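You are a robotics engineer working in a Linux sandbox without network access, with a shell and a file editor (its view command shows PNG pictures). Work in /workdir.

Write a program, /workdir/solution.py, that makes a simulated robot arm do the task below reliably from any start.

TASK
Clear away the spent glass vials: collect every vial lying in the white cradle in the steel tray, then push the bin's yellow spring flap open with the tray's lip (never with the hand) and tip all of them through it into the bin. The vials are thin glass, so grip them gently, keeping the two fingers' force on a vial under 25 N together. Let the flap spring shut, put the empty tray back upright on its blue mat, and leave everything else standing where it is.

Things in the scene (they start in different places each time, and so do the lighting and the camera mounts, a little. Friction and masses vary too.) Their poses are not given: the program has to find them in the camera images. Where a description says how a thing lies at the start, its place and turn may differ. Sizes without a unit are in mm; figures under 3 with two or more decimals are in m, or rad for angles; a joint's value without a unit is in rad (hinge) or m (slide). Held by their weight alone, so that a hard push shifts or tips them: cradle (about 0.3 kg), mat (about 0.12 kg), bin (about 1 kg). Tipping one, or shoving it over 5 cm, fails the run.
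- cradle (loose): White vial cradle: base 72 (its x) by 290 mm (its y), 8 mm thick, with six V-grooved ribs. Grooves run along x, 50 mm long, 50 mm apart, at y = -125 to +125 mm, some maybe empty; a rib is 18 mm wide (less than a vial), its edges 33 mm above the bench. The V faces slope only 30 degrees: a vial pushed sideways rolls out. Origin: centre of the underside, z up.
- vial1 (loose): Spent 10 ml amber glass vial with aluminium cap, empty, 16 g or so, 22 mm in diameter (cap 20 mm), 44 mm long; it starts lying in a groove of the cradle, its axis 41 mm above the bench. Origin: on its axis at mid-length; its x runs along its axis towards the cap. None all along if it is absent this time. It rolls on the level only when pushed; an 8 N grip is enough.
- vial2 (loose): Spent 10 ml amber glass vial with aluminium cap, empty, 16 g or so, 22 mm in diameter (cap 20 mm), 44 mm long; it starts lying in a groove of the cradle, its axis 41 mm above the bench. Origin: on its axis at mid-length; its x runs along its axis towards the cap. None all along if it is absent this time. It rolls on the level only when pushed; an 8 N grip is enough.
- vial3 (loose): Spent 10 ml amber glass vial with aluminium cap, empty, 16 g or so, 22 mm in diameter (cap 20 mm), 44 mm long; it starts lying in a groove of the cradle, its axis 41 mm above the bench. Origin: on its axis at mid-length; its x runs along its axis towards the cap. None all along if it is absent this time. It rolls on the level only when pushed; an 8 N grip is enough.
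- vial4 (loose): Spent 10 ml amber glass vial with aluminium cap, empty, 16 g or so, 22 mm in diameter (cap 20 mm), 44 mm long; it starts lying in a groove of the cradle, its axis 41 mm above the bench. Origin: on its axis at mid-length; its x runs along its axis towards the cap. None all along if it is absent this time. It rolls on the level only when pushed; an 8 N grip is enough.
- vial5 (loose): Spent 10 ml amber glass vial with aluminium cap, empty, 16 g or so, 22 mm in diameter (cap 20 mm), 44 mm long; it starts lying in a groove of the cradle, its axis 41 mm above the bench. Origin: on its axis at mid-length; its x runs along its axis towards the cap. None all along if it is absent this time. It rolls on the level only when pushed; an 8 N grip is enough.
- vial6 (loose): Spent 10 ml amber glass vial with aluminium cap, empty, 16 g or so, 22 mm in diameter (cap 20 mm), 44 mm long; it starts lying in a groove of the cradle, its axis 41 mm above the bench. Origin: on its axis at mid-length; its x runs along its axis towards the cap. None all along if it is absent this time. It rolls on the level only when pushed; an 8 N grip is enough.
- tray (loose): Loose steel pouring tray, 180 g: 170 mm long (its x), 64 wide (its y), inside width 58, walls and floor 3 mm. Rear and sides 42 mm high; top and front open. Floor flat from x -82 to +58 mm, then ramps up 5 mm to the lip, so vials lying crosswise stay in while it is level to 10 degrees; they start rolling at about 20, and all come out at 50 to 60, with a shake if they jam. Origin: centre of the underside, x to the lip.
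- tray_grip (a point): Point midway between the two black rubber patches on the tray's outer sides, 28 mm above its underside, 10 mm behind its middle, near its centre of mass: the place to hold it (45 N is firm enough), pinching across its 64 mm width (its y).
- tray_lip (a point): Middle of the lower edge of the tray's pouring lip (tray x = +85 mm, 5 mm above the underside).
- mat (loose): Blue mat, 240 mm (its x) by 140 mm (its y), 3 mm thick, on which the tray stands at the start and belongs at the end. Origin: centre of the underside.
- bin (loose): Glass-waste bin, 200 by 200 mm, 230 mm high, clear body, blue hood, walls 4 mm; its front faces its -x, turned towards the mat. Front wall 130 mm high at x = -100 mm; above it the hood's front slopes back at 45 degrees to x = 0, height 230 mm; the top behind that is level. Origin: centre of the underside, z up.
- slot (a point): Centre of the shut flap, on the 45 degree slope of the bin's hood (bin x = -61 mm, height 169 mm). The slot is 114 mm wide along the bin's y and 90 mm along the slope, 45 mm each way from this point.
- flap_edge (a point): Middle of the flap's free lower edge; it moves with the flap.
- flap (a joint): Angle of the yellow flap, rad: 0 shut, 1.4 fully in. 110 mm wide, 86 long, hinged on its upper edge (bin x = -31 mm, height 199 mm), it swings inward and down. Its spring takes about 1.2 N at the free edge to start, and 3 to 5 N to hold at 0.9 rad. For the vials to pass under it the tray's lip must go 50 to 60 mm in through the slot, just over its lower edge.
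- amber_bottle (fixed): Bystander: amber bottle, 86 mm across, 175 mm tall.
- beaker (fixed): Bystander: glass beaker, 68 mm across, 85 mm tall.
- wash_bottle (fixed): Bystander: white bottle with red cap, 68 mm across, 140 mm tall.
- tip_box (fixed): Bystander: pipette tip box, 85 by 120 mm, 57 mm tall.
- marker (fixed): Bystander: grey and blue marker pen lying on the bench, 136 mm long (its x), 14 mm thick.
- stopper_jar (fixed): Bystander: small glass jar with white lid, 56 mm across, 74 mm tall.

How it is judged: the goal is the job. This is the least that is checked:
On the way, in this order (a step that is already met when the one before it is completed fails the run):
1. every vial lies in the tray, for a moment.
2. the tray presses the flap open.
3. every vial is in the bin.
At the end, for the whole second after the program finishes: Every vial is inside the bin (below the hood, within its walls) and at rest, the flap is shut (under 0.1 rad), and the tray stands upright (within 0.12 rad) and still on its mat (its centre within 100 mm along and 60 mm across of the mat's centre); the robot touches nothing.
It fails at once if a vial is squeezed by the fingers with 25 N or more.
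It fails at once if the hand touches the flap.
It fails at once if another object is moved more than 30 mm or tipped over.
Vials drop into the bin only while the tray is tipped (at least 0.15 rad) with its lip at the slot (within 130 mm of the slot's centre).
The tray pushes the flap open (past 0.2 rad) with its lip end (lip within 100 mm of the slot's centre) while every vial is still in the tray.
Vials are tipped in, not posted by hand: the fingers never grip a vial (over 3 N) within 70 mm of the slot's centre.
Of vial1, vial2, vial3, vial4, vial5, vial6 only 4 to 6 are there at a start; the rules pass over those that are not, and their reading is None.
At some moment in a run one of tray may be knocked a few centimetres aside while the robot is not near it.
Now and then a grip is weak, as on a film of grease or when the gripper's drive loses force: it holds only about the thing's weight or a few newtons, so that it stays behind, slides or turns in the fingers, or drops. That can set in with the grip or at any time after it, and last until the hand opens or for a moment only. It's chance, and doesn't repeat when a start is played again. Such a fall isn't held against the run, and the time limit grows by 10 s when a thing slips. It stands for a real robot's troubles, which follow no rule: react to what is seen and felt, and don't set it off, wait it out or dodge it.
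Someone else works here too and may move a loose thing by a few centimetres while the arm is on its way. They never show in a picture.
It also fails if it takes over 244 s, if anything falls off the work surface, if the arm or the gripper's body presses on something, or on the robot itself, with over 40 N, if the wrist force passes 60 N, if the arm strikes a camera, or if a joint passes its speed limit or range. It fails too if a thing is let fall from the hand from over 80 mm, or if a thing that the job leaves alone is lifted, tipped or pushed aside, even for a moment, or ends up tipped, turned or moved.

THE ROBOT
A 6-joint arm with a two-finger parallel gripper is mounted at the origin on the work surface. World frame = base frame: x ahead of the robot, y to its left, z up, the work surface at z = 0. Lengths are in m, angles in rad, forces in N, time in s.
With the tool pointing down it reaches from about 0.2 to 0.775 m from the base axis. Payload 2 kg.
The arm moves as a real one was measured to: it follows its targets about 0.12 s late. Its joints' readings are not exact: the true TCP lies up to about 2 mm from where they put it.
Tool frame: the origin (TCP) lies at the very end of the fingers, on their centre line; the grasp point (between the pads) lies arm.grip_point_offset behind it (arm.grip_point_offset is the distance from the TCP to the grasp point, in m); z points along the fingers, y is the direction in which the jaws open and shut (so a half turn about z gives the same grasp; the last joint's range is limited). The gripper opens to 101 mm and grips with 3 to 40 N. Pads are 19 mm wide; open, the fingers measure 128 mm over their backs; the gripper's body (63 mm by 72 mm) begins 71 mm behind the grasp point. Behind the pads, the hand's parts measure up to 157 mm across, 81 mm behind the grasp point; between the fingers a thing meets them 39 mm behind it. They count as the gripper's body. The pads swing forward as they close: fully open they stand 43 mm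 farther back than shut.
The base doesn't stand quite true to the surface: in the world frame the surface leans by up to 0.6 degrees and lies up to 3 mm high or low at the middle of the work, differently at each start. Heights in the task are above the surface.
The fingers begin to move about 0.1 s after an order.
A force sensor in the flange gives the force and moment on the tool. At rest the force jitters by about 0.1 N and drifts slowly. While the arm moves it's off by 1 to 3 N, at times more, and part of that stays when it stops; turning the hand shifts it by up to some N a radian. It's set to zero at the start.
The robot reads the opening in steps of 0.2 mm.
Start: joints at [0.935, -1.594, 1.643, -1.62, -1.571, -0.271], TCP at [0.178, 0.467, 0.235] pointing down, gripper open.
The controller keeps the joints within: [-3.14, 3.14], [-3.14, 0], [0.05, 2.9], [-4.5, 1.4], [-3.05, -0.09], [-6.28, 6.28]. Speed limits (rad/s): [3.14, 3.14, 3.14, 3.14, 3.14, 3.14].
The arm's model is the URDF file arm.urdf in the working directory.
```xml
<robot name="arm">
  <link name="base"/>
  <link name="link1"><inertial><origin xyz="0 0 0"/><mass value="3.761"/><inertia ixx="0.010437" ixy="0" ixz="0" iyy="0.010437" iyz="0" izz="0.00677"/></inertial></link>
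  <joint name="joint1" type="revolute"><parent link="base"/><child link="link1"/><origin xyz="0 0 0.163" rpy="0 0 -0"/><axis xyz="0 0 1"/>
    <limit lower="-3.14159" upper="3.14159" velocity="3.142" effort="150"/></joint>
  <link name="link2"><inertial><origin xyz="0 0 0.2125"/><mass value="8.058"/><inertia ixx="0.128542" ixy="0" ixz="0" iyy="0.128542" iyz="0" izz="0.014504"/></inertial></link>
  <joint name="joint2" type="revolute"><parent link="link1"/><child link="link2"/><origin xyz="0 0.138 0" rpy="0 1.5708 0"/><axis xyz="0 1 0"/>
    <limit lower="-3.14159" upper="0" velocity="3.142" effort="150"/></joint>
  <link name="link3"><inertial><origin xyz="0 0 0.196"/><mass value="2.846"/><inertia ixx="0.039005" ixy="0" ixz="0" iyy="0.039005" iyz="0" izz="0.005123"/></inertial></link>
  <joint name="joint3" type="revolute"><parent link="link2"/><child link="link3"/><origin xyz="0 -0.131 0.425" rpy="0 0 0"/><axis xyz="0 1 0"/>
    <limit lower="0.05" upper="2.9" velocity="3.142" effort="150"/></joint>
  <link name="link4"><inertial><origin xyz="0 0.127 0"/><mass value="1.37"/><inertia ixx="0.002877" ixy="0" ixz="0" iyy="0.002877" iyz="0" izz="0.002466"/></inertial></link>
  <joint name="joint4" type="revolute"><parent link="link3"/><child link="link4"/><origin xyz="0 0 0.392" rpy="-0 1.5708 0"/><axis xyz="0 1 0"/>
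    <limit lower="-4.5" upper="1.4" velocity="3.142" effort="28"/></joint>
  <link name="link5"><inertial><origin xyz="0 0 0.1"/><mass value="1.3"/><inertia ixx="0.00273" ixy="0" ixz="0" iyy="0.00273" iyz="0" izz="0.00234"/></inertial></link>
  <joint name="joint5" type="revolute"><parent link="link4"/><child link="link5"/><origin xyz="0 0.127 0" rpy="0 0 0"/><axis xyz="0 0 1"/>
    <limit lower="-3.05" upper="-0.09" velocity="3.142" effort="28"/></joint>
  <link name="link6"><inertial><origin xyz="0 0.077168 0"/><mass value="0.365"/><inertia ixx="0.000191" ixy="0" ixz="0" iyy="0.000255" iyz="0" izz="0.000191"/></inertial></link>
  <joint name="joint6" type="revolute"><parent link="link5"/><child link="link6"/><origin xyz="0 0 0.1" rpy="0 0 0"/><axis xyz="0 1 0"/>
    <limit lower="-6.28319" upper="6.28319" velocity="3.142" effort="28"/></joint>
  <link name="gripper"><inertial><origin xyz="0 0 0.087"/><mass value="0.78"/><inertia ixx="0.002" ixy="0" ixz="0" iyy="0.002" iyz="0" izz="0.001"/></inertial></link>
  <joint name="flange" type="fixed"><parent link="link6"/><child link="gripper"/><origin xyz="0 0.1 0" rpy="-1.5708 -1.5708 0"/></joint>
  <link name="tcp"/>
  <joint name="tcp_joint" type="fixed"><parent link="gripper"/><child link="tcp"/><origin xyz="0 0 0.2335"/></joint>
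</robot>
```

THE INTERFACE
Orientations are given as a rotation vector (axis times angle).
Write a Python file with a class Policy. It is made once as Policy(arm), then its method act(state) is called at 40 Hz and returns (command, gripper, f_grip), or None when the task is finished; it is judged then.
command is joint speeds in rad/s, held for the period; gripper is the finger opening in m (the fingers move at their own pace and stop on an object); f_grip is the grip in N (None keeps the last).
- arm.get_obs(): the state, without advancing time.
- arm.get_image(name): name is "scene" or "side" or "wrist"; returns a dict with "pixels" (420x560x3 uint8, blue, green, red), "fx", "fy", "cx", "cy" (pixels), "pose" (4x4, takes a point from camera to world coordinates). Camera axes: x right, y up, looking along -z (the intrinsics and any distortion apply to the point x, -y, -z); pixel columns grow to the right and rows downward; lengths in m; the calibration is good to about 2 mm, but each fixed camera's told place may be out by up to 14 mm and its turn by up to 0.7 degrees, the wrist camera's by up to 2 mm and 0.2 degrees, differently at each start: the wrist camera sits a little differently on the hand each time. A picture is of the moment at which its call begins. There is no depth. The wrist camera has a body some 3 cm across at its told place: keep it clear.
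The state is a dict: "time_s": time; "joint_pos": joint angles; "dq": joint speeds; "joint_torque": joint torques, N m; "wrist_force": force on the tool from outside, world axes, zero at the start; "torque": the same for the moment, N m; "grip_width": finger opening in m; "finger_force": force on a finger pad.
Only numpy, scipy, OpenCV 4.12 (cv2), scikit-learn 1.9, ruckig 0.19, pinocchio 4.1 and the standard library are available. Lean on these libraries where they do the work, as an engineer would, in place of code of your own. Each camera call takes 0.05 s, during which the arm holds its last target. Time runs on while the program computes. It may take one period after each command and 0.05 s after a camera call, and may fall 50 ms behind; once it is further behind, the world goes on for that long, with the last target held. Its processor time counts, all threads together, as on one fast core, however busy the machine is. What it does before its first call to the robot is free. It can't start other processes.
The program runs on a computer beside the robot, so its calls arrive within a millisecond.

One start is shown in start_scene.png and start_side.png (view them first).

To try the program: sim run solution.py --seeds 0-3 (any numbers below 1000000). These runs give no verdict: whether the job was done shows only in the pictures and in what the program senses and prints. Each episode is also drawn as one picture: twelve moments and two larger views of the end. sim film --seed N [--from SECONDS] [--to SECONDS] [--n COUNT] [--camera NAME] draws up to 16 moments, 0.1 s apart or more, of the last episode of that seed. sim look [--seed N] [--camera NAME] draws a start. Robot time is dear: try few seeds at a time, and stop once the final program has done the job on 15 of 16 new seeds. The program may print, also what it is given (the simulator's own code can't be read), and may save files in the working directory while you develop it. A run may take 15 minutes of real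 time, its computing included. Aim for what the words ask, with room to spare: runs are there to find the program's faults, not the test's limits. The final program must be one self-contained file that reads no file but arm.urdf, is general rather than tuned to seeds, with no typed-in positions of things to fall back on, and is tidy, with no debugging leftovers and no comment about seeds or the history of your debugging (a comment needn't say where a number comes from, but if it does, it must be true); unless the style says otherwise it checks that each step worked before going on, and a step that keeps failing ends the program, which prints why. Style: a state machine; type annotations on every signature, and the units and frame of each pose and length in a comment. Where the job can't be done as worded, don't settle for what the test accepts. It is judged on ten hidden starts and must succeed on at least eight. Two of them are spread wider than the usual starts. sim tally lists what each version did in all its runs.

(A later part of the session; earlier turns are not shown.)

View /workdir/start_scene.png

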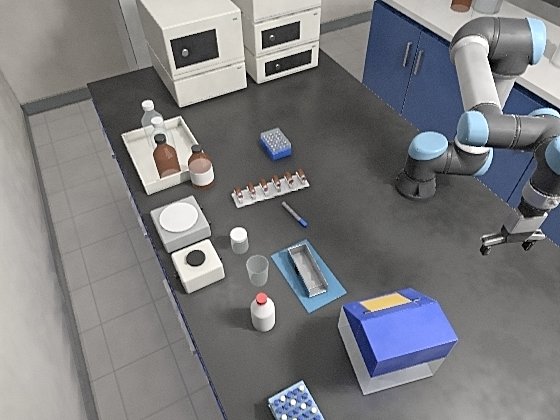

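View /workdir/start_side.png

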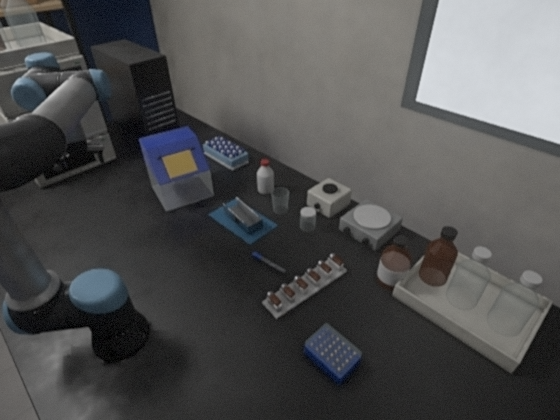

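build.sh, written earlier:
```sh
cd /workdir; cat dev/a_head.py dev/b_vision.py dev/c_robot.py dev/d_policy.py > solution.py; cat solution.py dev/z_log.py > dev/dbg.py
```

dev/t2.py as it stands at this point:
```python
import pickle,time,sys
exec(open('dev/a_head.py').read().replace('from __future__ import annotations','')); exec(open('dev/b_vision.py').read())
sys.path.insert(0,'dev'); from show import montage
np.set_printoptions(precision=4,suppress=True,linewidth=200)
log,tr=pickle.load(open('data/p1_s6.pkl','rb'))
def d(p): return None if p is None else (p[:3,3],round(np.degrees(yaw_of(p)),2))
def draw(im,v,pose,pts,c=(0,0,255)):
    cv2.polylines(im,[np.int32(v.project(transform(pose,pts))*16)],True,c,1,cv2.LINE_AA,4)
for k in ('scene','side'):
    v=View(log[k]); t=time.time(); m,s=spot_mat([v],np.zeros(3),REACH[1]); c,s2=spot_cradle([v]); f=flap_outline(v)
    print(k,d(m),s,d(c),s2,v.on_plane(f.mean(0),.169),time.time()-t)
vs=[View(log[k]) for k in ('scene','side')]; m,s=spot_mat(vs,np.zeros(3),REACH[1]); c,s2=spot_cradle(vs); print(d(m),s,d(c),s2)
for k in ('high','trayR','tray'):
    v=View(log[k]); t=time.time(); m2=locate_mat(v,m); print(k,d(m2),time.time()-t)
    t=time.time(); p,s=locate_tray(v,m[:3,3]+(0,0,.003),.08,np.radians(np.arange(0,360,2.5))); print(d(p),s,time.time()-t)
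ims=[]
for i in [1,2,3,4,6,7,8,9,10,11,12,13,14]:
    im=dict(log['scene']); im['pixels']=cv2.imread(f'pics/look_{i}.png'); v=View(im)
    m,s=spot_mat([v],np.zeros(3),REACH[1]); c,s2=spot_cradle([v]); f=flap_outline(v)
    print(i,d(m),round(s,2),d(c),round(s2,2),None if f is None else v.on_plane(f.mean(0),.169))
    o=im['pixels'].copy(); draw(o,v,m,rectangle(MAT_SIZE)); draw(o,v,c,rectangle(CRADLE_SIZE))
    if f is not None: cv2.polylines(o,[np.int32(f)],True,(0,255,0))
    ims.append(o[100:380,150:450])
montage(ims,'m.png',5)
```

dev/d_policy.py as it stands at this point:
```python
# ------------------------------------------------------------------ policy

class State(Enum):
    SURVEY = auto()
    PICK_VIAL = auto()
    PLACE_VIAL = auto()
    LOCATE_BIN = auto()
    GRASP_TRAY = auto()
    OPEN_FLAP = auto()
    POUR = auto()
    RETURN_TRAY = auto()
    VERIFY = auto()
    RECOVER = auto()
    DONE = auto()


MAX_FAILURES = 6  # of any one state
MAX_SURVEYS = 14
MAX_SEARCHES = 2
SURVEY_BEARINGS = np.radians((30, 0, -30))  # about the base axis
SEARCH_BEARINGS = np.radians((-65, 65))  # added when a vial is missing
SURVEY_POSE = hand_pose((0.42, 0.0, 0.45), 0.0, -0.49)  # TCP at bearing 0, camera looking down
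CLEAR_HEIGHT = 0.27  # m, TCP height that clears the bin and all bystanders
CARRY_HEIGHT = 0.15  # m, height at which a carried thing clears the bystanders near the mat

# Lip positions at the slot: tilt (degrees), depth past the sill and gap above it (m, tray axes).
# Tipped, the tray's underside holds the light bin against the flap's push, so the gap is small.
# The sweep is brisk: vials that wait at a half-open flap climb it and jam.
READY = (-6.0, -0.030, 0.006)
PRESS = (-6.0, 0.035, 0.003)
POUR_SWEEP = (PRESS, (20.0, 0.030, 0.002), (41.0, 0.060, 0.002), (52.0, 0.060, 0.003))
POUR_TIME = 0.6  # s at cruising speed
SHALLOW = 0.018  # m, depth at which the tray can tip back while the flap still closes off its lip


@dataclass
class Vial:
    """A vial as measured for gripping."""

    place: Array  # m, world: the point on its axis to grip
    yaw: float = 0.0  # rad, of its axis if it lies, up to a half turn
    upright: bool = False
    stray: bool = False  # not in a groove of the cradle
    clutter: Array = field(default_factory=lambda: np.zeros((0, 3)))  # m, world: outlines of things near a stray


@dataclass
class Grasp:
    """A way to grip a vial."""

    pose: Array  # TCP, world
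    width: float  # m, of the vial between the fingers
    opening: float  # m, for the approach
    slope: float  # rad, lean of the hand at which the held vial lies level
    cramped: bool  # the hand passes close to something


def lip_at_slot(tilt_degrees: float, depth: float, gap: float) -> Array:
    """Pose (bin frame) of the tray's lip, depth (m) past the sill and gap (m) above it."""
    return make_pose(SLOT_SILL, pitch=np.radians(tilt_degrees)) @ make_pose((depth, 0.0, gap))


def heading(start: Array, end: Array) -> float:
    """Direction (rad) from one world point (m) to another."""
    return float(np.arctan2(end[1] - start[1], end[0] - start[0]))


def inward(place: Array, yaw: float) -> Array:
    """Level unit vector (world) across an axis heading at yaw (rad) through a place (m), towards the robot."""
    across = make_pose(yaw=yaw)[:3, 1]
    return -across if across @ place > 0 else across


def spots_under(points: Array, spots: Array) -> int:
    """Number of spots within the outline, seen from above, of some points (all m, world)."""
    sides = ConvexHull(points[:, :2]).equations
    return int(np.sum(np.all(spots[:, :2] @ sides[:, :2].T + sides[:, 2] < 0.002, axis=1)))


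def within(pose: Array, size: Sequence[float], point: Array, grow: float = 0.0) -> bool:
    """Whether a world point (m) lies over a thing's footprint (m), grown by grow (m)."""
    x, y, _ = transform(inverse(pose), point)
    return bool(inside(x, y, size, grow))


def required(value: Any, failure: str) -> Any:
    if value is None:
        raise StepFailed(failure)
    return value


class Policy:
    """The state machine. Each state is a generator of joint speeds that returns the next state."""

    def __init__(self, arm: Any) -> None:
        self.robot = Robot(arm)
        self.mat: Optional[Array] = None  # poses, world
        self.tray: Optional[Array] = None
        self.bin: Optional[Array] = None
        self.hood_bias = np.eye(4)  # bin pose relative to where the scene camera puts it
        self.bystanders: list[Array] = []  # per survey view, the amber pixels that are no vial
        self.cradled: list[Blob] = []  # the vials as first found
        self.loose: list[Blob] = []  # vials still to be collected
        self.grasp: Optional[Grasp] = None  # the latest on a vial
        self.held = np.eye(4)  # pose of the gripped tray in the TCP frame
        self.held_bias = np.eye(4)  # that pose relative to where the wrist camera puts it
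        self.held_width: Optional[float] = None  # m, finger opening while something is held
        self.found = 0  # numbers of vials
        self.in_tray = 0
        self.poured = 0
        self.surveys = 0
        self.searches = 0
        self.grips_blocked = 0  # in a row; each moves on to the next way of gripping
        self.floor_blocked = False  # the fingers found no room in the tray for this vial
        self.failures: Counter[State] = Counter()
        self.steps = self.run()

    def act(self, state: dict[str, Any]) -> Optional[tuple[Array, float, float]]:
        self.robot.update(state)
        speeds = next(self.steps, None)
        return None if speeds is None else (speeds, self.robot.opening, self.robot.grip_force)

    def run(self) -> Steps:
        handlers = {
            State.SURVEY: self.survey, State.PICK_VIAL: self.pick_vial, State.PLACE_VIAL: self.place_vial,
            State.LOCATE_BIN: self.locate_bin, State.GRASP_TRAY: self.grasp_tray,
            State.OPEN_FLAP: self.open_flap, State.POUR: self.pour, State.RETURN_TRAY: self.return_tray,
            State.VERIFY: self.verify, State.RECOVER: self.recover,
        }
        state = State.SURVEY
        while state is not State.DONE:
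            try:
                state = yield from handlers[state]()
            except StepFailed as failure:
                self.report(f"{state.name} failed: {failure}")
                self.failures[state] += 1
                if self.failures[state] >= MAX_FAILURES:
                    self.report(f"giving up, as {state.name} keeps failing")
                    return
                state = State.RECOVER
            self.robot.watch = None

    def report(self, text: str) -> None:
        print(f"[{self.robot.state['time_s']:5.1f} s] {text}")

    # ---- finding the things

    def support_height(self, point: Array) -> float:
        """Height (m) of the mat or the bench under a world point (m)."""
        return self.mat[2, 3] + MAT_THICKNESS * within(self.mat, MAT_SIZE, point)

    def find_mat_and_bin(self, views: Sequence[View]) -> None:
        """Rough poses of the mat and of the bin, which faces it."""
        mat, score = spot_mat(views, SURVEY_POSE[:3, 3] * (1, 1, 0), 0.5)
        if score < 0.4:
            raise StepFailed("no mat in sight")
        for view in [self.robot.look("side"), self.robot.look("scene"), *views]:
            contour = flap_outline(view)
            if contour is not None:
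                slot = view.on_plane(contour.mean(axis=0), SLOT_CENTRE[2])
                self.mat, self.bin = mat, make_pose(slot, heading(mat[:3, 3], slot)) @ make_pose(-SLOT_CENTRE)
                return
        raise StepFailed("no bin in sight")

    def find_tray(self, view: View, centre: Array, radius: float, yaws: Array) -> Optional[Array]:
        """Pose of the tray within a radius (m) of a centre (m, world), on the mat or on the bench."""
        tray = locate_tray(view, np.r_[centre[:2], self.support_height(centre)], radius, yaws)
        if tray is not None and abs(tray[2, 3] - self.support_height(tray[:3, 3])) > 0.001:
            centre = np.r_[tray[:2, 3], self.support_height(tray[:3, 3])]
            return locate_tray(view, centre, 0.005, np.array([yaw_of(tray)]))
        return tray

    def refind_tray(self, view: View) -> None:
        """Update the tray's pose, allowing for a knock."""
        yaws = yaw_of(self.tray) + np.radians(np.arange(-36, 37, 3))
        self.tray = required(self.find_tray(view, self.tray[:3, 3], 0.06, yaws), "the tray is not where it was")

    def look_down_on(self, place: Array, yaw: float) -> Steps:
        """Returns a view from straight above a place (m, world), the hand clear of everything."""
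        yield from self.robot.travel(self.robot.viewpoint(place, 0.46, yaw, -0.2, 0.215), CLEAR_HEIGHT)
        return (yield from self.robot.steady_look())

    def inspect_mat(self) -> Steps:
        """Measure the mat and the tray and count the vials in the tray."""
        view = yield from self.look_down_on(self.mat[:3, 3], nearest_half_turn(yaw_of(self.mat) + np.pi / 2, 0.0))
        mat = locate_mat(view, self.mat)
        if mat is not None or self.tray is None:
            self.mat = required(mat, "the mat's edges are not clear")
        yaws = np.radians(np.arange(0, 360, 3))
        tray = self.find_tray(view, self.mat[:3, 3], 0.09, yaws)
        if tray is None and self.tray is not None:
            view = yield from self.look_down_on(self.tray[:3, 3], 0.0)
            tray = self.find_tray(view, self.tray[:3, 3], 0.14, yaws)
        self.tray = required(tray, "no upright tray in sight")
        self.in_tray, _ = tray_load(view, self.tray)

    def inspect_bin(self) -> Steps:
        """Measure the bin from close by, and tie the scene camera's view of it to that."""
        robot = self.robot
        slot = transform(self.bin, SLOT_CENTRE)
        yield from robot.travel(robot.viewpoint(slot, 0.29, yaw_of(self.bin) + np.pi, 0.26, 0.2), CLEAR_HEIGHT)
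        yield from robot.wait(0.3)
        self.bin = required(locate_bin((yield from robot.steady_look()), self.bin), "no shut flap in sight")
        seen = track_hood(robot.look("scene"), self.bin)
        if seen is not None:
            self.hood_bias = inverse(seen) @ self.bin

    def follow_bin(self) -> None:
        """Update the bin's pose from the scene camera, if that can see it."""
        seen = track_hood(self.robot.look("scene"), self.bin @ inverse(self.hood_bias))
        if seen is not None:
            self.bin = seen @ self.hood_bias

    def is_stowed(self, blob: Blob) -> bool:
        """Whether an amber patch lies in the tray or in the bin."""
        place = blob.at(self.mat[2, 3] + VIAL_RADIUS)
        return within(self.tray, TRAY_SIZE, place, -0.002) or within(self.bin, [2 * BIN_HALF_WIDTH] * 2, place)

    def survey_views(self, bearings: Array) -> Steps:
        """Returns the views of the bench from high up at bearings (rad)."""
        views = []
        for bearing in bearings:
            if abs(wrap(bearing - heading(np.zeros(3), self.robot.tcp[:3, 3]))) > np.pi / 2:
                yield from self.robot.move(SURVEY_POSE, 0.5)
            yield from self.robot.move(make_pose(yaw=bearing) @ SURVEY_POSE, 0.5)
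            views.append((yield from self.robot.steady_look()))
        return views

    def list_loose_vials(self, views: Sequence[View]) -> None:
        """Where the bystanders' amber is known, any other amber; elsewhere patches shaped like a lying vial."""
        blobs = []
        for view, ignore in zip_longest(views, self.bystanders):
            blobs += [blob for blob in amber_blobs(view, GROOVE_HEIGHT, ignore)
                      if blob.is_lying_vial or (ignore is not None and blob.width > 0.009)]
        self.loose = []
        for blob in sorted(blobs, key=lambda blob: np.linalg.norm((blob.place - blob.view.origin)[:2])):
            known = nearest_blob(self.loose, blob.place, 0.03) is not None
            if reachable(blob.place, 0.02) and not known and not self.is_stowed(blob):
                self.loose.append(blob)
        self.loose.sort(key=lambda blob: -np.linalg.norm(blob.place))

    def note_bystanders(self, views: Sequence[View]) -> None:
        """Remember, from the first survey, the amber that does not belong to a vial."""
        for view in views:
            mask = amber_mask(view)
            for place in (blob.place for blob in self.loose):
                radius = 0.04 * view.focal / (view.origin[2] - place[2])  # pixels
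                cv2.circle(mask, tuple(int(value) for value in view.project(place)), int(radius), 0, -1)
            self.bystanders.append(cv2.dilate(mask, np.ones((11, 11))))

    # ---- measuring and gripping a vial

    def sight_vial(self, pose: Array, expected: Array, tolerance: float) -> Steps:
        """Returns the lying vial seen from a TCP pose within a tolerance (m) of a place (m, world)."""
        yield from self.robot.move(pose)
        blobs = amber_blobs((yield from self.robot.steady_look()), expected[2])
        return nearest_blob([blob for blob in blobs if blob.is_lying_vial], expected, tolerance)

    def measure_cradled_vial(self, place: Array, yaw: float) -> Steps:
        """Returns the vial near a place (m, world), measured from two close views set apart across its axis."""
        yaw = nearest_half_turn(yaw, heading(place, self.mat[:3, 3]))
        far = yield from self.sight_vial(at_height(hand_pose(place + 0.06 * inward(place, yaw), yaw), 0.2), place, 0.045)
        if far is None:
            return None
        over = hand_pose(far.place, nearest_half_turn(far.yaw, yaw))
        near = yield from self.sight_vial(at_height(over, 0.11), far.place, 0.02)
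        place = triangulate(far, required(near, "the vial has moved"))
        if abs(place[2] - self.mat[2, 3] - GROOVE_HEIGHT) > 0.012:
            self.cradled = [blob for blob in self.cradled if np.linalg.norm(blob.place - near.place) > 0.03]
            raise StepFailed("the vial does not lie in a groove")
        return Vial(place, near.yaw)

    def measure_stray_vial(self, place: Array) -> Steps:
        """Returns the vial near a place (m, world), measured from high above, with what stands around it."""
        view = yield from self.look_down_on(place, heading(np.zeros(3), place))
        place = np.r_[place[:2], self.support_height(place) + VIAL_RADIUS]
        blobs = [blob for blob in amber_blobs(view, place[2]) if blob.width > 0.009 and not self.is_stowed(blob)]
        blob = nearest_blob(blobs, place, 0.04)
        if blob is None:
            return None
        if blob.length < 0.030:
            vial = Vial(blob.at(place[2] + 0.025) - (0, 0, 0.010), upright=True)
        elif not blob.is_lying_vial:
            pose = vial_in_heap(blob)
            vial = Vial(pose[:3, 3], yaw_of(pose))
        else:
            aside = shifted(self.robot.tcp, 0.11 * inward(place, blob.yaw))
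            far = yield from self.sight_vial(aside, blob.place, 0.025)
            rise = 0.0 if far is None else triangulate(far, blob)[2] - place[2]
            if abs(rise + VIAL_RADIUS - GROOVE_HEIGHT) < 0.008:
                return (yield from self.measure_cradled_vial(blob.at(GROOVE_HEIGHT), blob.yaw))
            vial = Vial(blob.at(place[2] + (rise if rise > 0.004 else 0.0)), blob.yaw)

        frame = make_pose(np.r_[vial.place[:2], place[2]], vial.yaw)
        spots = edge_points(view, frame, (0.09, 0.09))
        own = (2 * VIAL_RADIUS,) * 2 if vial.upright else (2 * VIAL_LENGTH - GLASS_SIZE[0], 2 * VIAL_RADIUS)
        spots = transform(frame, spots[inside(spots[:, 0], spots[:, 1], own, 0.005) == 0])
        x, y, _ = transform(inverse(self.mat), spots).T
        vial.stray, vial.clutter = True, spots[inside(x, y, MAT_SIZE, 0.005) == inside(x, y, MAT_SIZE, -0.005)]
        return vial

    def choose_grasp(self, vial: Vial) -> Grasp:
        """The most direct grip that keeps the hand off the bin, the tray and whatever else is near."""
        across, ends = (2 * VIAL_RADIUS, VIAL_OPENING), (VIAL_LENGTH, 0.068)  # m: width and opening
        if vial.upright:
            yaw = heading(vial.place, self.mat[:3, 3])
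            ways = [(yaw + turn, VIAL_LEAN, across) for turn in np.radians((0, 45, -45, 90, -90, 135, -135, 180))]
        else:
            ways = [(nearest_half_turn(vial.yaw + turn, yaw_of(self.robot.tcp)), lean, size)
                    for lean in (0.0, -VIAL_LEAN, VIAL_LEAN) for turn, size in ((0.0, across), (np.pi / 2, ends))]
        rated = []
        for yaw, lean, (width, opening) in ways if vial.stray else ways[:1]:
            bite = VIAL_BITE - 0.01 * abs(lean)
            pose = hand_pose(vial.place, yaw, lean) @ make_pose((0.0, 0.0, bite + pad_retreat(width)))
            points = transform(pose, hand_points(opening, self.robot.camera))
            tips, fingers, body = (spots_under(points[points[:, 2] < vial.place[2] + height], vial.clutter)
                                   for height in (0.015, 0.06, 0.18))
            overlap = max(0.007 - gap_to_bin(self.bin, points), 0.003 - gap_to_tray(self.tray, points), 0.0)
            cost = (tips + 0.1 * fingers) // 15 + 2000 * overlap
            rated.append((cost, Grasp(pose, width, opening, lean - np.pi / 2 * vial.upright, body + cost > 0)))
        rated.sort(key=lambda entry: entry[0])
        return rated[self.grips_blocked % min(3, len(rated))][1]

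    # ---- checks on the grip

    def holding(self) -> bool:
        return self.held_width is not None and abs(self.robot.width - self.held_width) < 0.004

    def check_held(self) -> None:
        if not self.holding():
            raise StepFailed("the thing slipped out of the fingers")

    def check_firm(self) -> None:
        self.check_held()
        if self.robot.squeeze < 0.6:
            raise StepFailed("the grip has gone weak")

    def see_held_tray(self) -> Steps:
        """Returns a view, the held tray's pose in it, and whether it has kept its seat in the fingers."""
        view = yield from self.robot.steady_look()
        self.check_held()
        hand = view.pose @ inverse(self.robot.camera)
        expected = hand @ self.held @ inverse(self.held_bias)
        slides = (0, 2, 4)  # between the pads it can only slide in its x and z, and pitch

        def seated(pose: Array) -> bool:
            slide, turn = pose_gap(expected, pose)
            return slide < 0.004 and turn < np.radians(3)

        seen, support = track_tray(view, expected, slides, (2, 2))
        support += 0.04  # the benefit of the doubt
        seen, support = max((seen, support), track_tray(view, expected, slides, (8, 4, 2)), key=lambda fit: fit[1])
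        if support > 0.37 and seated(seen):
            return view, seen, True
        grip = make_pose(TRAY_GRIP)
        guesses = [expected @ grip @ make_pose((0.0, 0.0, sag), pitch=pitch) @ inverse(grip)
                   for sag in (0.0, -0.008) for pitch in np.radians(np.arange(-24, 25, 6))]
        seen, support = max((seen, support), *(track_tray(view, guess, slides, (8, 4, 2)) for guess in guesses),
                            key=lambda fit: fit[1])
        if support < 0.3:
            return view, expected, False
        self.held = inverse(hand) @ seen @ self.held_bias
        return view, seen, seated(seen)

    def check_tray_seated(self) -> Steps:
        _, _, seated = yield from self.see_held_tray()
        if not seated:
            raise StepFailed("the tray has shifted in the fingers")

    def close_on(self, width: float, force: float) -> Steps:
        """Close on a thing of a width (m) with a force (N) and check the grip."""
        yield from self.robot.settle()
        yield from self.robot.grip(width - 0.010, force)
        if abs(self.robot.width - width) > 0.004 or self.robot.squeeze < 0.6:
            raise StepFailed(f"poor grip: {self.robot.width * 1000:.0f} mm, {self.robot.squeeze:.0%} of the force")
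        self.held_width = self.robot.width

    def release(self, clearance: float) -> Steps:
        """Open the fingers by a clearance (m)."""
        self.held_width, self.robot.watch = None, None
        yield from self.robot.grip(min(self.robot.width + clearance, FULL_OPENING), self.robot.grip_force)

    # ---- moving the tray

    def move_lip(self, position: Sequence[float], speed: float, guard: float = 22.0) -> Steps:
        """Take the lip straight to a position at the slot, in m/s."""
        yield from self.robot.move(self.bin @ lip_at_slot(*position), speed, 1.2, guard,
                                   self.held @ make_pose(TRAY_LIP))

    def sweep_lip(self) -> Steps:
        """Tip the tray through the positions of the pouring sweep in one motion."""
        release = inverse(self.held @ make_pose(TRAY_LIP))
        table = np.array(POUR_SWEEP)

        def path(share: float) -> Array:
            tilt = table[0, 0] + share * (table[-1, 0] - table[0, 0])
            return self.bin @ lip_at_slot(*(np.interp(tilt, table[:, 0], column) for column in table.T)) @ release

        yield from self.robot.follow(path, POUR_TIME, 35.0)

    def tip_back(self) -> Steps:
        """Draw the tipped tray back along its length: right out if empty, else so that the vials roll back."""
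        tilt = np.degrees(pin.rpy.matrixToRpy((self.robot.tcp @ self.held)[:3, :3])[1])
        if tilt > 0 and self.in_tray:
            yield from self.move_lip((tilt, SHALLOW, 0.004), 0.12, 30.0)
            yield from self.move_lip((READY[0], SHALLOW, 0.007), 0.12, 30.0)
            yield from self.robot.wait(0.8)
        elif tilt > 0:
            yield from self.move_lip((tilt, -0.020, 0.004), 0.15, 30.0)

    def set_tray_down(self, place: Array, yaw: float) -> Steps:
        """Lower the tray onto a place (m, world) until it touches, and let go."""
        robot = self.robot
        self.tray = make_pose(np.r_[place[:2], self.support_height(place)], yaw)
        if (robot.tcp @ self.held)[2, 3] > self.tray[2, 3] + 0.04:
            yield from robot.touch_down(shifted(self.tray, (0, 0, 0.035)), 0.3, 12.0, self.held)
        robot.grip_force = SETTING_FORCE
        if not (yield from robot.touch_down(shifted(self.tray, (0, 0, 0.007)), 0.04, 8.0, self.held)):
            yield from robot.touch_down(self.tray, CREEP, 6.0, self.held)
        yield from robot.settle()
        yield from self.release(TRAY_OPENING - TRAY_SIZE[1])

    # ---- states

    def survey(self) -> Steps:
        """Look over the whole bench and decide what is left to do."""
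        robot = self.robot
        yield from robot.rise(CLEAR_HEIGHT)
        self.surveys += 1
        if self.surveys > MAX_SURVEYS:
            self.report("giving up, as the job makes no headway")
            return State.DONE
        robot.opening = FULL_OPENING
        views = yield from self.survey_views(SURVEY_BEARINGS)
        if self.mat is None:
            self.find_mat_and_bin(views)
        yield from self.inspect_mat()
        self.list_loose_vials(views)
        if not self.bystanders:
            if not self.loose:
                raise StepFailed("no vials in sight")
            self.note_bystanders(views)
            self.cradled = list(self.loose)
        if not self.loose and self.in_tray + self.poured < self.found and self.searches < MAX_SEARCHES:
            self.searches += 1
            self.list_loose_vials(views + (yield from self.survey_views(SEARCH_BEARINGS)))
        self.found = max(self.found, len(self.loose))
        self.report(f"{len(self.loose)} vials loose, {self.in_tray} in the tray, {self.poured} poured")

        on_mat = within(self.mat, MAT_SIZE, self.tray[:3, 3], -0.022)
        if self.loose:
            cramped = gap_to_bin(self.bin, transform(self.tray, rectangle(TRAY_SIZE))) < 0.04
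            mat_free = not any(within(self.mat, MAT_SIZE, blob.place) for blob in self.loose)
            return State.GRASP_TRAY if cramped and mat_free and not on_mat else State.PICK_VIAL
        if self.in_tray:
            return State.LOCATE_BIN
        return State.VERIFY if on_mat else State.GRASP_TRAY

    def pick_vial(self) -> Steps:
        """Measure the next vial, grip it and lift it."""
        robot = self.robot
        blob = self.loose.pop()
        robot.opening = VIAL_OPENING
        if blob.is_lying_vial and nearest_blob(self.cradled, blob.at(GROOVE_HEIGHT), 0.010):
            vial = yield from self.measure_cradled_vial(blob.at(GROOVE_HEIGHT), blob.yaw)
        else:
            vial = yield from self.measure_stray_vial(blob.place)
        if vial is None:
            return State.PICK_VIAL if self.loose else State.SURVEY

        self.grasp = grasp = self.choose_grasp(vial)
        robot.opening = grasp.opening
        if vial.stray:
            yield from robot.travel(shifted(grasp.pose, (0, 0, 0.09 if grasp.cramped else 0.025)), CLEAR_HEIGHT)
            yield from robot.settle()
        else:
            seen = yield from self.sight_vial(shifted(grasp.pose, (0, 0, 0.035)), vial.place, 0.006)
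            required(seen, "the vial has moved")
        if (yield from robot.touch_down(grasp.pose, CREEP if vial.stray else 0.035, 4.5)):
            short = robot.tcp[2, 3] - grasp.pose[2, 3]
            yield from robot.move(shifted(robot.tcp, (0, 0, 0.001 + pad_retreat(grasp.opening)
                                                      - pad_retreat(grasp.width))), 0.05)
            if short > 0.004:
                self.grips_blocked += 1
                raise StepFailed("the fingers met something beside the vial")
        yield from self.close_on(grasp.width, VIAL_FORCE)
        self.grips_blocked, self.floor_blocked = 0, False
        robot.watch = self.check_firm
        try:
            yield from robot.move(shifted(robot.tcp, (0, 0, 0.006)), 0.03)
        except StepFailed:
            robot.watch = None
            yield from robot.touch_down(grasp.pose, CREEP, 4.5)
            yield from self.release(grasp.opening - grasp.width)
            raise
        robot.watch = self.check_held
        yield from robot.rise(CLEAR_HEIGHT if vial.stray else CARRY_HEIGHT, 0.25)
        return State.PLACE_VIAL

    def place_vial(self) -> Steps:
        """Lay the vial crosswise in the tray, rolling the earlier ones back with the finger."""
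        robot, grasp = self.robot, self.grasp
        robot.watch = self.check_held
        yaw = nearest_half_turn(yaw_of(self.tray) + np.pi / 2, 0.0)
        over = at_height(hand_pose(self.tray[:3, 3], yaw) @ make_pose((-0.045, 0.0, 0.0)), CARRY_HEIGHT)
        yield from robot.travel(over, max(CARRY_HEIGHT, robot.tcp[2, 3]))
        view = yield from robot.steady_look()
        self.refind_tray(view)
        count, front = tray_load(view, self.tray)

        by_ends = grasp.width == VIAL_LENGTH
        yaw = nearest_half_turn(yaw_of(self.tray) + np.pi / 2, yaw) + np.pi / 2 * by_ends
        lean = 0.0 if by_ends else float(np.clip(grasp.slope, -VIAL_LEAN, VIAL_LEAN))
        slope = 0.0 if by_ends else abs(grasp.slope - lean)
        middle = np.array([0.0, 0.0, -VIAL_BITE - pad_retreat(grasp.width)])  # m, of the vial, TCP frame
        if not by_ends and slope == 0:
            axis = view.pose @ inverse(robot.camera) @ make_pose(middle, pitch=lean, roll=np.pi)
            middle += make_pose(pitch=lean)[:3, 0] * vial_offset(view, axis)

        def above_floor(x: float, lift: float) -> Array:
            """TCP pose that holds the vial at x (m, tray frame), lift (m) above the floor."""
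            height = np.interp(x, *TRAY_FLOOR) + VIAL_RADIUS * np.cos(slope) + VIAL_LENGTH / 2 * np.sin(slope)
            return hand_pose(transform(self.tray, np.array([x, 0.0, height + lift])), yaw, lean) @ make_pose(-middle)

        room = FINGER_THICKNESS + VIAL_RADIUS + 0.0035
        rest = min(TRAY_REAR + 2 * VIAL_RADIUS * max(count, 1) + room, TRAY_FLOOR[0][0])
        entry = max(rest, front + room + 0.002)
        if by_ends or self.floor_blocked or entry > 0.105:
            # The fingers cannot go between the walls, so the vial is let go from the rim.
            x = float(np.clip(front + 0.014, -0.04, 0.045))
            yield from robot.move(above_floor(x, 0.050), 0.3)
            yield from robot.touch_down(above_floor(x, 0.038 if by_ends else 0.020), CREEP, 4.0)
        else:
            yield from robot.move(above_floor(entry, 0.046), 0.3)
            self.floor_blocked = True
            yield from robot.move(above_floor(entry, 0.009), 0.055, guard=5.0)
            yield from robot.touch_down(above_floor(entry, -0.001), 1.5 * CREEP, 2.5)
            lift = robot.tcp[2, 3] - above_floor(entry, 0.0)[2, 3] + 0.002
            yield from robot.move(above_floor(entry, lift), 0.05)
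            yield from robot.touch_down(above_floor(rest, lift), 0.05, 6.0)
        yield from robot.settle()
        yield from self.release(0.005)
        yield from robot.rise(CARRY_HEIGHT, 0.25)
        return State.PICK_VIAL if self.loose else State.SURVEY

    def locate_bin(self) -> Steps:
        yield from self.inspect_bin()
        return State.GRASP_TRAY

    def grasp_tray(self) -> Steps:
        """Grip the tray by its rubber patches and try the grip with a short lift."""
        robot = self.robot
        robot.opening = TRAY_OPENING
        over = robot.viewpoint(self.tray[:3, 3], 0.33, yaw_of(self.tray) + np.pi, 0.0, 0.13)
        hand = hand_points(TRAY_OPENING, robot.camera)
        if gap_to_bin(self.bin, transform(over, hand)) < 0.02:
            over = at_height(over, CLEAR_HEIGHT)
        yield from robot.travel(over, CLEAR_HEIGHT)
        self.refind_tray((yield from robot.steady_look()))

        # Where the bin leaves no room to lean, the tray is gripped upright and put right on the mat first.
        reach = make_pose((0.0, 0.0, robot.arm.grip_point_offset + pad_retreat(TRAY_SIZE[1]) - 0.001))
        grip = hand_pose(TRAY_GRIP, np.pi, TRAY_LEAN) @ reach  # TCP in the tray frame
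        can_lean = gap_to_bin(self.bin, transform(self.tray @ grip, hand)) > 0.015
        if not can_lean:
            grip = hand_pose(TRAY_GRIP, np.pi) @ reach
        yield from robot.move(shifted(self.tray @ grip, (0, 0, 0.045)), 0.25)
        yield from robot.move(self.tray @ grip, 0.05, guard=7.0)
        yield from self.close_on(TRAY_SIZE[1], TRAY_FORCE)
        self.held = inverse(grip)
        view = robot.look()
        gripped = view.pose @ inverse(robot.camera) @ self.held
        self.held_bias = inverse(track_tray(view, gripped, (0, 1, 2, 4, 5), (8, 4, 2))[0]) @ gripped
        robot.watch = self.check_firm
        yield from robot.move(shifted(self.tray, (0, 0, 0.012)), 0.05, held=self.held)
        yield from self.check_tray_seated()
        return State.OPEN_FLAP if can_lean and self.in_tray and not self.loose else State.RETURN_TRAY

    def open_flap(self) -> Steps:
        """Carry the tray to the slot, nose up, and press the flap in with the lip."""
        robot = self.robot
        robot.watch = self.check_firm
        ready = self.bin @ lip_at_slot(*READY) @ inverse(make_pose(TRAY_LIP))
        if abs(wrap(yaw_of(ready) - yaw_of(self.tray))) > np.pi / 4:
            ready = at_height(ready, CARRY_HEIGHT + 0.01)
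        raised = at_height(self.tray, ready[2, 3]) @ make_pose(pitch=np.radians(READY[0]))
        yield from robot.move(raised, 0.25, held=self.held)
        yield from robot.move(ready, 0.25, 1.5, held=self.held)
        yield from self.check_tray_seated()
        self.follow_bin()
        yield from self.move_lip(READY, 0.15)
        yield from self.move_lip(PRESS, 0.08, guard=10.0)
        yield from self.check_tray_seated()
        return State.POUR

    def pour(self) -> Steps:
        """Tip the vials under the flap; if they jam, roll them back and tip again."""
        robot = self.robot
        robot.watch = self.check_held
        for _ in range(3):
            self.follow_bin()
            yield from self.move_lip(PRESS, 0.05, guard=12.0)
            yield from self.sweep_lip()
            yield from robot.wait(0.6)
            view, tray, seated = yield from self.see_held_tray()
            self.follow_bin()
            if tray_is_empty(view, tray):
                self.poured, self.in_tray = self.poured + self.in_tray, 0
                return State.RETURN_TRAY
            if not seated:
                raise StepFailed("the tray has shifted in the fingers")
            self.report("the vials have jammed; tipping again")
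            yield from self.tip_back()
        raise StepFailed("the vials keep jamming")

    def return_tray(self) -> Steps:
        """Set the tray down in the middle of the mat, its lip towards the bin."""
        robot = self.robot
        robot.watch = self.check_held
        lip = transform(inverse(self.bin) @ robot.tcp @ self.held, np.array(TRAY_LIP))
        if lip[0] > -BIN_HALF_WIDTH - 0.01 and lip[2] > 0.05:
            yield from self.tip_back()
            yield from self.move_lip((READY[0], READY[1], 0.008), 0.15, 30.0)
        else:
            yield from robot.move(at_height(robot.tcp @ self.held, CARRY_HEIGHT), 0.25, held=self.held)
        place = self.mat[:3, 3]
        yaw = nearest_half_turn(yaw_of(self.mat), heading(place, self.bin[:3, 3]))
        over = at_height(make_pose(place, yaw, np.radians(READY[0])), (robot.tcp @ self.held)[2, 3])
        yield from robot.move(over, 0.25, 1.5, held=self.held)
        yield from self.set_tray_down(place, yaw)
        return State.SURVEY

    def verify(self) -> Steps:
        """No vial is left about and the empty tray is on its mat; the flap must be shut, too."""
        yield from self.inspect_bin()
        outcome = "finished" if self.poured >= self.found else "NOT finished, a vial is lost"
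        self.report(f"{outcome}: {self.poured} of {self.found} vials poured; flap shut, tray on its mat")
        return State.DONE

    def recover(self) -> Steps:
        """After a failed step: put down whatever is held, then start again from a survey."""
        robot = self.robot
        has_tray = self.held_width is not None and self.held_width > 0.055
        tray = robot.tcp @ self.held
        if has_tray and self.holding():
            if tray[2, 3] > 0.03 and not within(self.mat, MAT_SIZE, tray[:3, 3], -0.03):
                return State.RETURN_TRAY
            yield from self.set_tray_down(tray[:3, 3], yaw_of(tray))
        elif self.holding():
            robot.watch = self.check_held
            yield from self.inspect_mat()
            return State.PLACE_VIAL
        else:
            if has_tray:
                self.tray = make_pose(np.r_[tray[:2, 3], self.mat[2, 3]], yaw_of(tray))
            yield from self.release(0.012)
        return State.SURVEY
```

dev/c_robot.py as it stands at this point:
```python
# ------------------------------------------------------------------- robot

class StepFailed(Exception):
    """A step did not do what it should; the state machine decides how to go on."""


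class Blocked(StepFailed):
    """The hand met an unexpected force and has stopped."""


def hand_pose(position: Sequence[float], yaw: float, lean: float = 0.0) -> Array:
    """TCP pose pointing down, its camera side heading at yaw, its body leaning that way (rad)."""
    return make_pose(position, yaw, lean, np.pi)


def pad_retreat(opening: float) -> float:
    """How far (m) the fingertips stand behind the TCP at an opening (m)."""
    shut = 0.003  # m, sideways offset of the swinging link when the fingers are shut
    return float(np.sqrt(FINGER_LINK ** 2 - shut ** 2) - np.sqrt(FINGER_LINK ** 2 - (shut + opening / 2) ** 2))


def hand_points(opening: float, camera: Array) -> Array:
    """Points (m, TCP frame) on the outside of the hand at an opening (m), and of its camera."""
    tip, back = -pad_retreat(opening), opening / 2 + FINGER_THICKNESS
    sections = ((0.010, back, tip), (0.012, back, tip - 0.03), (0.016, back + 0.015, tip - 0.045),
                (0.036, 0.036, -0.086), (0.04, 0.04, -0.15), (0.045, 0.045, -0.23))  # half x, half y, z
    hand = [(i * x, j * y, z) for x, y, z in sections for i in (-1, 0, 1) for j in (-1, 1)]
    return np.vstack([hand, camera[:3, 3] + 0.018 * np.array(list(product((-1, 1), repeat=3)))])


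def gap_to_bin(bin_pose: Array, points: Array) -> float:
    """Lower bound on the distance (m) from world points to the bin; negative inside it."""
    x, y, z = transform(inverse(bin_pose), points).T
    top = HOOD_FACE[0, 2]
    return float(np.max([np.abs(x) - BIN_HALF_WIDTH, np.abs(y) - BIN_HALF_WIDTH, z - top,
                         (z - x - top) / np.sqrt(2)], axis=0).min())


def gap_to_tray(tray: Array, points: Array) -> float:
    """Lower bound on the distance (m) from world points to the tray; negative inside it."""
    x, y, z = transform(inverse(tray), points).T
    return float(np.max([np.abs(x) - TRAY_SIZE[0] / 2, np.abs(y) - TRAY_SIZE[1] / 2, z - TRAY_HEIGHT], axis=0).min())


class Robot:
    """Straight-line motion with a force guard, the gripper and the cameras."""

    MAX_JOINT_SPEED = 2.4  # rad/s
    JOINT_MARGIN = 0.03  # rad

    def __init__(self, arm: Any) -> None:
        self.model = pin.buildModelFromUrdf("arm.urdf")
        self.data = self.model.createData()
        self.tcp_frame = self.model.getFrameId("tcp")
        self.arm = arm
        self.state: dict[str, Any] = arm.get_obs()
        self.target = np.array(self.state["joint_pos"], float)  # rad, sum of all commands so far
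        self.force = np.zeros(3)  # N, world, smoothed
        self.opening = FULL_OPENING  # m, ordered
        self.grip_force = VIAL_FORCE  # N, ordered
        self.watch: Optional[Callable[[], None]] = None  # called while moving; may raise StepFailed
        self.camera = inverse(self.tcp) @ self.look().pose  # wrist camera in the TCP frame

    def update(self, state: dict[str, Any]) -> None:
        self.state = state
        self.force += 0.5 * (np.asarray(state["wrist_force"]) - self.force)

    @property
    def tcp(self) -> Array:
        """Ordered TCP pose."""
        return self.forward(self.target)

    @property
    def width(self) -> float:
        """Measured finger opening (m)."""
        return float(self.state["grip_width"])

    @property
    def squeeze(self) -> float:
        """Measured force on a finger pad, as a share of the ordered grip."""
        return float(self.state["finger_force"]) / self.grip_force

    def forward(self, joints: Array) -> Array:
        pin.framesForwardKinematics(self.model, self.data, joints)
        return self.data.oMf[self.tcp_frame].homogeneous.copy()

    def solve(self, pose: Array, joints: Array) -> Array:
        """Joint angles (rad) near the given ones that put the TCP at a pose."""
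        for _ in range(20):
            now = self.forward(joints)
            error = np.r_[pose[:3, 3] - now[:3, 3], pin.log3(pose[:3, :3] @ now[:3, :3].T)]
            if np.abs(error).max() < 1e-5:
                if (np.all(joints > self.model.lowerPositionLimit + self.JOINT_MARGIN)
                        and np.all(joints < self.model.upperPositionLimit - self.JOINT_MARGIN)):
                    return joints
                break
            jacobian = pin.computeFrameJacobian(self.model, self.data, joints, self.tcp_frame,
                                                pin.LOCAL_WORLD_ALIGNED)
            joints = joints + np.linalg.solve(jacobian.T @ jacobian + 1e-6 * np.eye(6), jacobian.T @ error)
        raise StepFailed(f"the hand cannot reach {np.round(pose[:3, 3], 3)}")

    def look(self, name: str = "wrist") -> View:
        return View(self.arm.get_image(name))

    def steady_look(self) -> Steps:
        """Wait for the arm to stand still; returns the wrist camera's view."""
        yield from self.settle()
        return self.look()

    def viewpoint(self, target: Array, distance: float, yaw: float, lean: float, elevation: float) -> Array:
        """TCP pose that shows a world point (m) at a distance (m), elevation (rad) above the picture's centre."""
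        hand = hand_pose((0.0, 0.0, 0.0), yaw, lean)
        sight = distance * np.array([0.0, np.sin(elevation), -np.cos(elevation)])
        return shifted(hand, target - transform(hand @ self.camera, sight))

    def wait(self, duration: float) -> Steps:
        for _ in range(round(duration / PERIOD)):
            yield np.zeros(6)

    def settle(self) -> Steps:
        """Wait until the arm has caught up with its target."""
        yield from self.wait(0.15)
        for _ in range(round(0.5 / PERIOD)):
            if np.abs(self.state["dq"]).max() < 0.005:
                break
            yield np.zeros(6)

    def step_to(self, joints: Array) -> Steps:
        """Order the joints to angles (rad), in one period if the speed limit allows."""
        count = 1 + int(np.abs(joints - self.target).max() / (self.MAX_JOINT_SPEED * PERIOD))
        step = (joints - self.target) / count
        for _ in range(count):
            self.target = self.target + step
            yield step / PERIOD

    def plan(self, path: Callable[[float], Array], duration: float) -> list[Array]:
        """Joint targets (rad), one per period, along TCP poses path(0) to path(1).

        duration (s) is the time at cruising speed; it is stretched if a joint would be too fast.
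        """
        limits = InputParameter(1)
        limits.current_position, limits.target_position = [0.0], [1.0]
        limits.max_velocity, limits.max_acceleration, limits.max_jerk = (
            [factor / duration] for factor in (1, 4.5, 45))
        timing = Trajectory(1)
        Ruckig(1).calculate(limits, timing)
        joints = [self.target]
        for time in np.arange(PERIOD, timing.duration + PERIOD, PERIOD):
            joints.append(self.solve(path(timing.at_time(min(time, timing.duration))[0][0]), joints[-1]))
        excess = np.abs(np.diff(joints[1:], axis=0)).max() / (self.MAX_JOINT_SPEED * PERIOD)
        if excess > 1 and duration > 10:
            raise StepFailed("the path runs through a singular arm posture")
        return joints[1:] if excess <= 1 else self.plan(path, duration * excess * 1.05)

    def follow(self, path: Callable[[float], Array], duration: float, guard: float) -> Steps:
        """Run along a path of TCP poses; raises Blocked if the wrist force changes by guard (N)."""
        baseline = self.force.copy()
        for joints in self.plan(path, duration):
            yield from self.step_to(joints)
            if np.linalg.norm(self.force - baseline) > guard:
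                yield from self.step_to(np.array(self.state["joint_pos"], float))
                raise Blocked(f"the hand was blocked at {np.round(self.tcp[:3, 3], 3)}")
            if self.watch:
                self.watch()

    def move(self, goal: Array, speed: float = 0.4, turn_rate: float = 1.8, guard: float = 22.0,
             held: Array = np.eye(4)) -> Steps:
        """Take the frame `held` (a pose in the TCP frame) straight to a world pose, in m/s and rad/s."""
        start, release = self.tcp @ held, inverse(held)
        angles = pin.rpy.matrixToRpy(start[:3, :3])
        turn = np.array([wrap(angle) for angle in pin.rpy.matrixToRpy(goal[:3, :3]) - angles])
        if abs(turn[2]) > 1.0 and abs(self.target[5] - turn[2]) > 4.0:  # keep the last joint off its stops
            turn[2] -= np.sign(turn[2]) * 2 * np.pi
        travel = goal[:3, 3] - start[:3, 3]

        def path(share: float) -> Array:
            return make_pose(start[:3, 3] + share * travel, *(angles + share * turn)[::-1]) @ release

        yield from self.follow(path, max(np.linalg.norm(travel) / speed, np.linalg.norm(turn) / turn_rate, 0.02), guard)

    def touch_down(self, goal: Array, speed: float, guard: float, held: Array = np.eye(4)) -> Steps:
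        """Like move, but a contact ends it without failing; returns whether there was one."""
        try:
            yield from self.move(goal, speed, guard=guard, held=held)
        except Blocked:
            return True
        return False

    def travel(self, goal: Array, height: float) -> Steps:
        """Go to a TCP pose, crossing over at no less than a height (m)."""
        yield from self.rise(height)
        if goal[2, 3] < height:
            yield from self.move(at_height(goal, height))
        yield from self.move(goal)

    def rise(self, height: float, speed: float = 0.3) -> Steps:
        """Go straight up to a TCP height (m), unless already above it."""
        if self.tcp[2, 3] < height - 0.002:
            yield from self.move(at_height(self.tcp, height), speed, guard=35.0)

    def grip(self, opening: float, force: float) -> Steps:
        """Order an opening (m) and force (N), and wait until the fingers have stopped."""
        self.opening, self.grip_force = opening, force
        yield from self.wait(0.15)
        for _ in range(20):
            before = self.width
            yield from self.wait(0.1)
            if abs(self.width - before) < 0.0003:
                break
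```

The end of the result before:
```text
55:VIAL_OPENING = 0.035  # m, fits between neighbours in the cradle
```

```bash
cd /workdir && cat > dev/ed.py <<'E'
def sub(f,a,b):
    s=open(f).read(); assert s.count(a)==1,(f,a,s.count(a)); open(f,'w').write(s.replace(a,b))
def between(f,a,b,new):
    s=open(f).read(); i=s.index(a); j=s.index(b,i); open(f,'w').write(s[:i]+new+s[j:])
A,B,C,D=['dev/'+n for n in ('a_head.py','b_vision.py','c_robot.py','d_policy.py')]
E
python3 - <<'E'
exec(open('dev/ed.py').read())
sub(D,"        self.found = max(self.found, len(self.loose))\n","")
sub(D,"            self.cradled = list(self.loose)\n","            self.cradled, self.found = list(self.loose), len(self.loose)\n")
sub(D,'''            if abs(wrap(bearing - heading(np.zeros(3), self.robot.tcp[:3, 3]))) > np.pi / 2:
                yield from self.robot.move(SURVEY_POSE, 0.5)
            yield from self.robot.move(make_pose(yaw=bearing) @ SURVEY_POSE, 0.5)
''','''            yield from self.robot.travel(make_pose(yaw=bearing) @ SURVEY_POSE, CLEAR_HEIGHT)
''')
sub(D,"        yield from robot.rise(CLEAR_HEIGHT)\n        self.surveys += 1\n","        yield from robot.rise(CLEAR_HEIGHT)\n        self.surveys += 1\n")
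sub(C,'''        yield from self.rise(height)
        if goal[2, 3] < height:
''','''        yield from self.rise(height)
        start = self.tcp
        if start[:2, 3] @ goal[:2, 3] < 0:  # the straight way would pass close by the base
            swing = np.arctan2(goal[1, 3], goal[0, 3]) - np.arctan2(start[1, 3], start[0, 3])
            yield from self.move(make_pose(yaw=swing / 2) @ start)
        if goal[2, 3] < height:
''')
E
cat > dev/few.py <<'E'
# development: only take the nearest few vials
_ll=Policy.list_loose_vials
def _l(self,views):
    _ll(self,views)
    if not self.bystanders: self.loose=self.loose[-_FEW:]
Policy.list_loose_vials=_l
E
sh dev/build.sh; (cat dev/dbg.py dev/inj1.py) > dev/dbg1.py; sim run dev/dbg1.py --seeds 8
```

```text
seed 8: ran (154.17 s, 1.44 s of it while the program computed)
  peaks (forces smoothed over 0.04 s; joint_speed as a share of its limit): {'wrist_N': 13.34, 'joint_speed': 0.72}; upsets: ['tray knocked at 23.8 s']
  printed:
    [  5.8 s] 4 vials loose, 0 in the tray, 0 poured
    [ 13.2 s] PLACE_VIAL failed: the thing slipped out of the fingers
    [ 20.2 s] 4 vials loose, 0 in the tray, 0 poured
    [ 50.0 s] PLACE_VIAL failed: the thing slipped out of the fingers
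    [ 56.4 s] 3 vials loose, 1 in the tray, 0 poured
    [ 85.0 s] PLACE_VIAL failed: the thing slipped out of the fingers
    [ 91.1 s] 1 vials loose, 1 in the tray, 0 poured
    [116.5 s] 0 vials loose, 2 in the tray, 0 poured
    [149.9 s] 0 vials loose, 0 in the tray, 2 poured
    [152.5 s] NOT finished, a vial is lost: 2 of 4 vials poured; flap shut, tray on its mat
    saved 2391b
seed 8 drawn, picture: /workdir/pics/film_33_8.png
1 run
```

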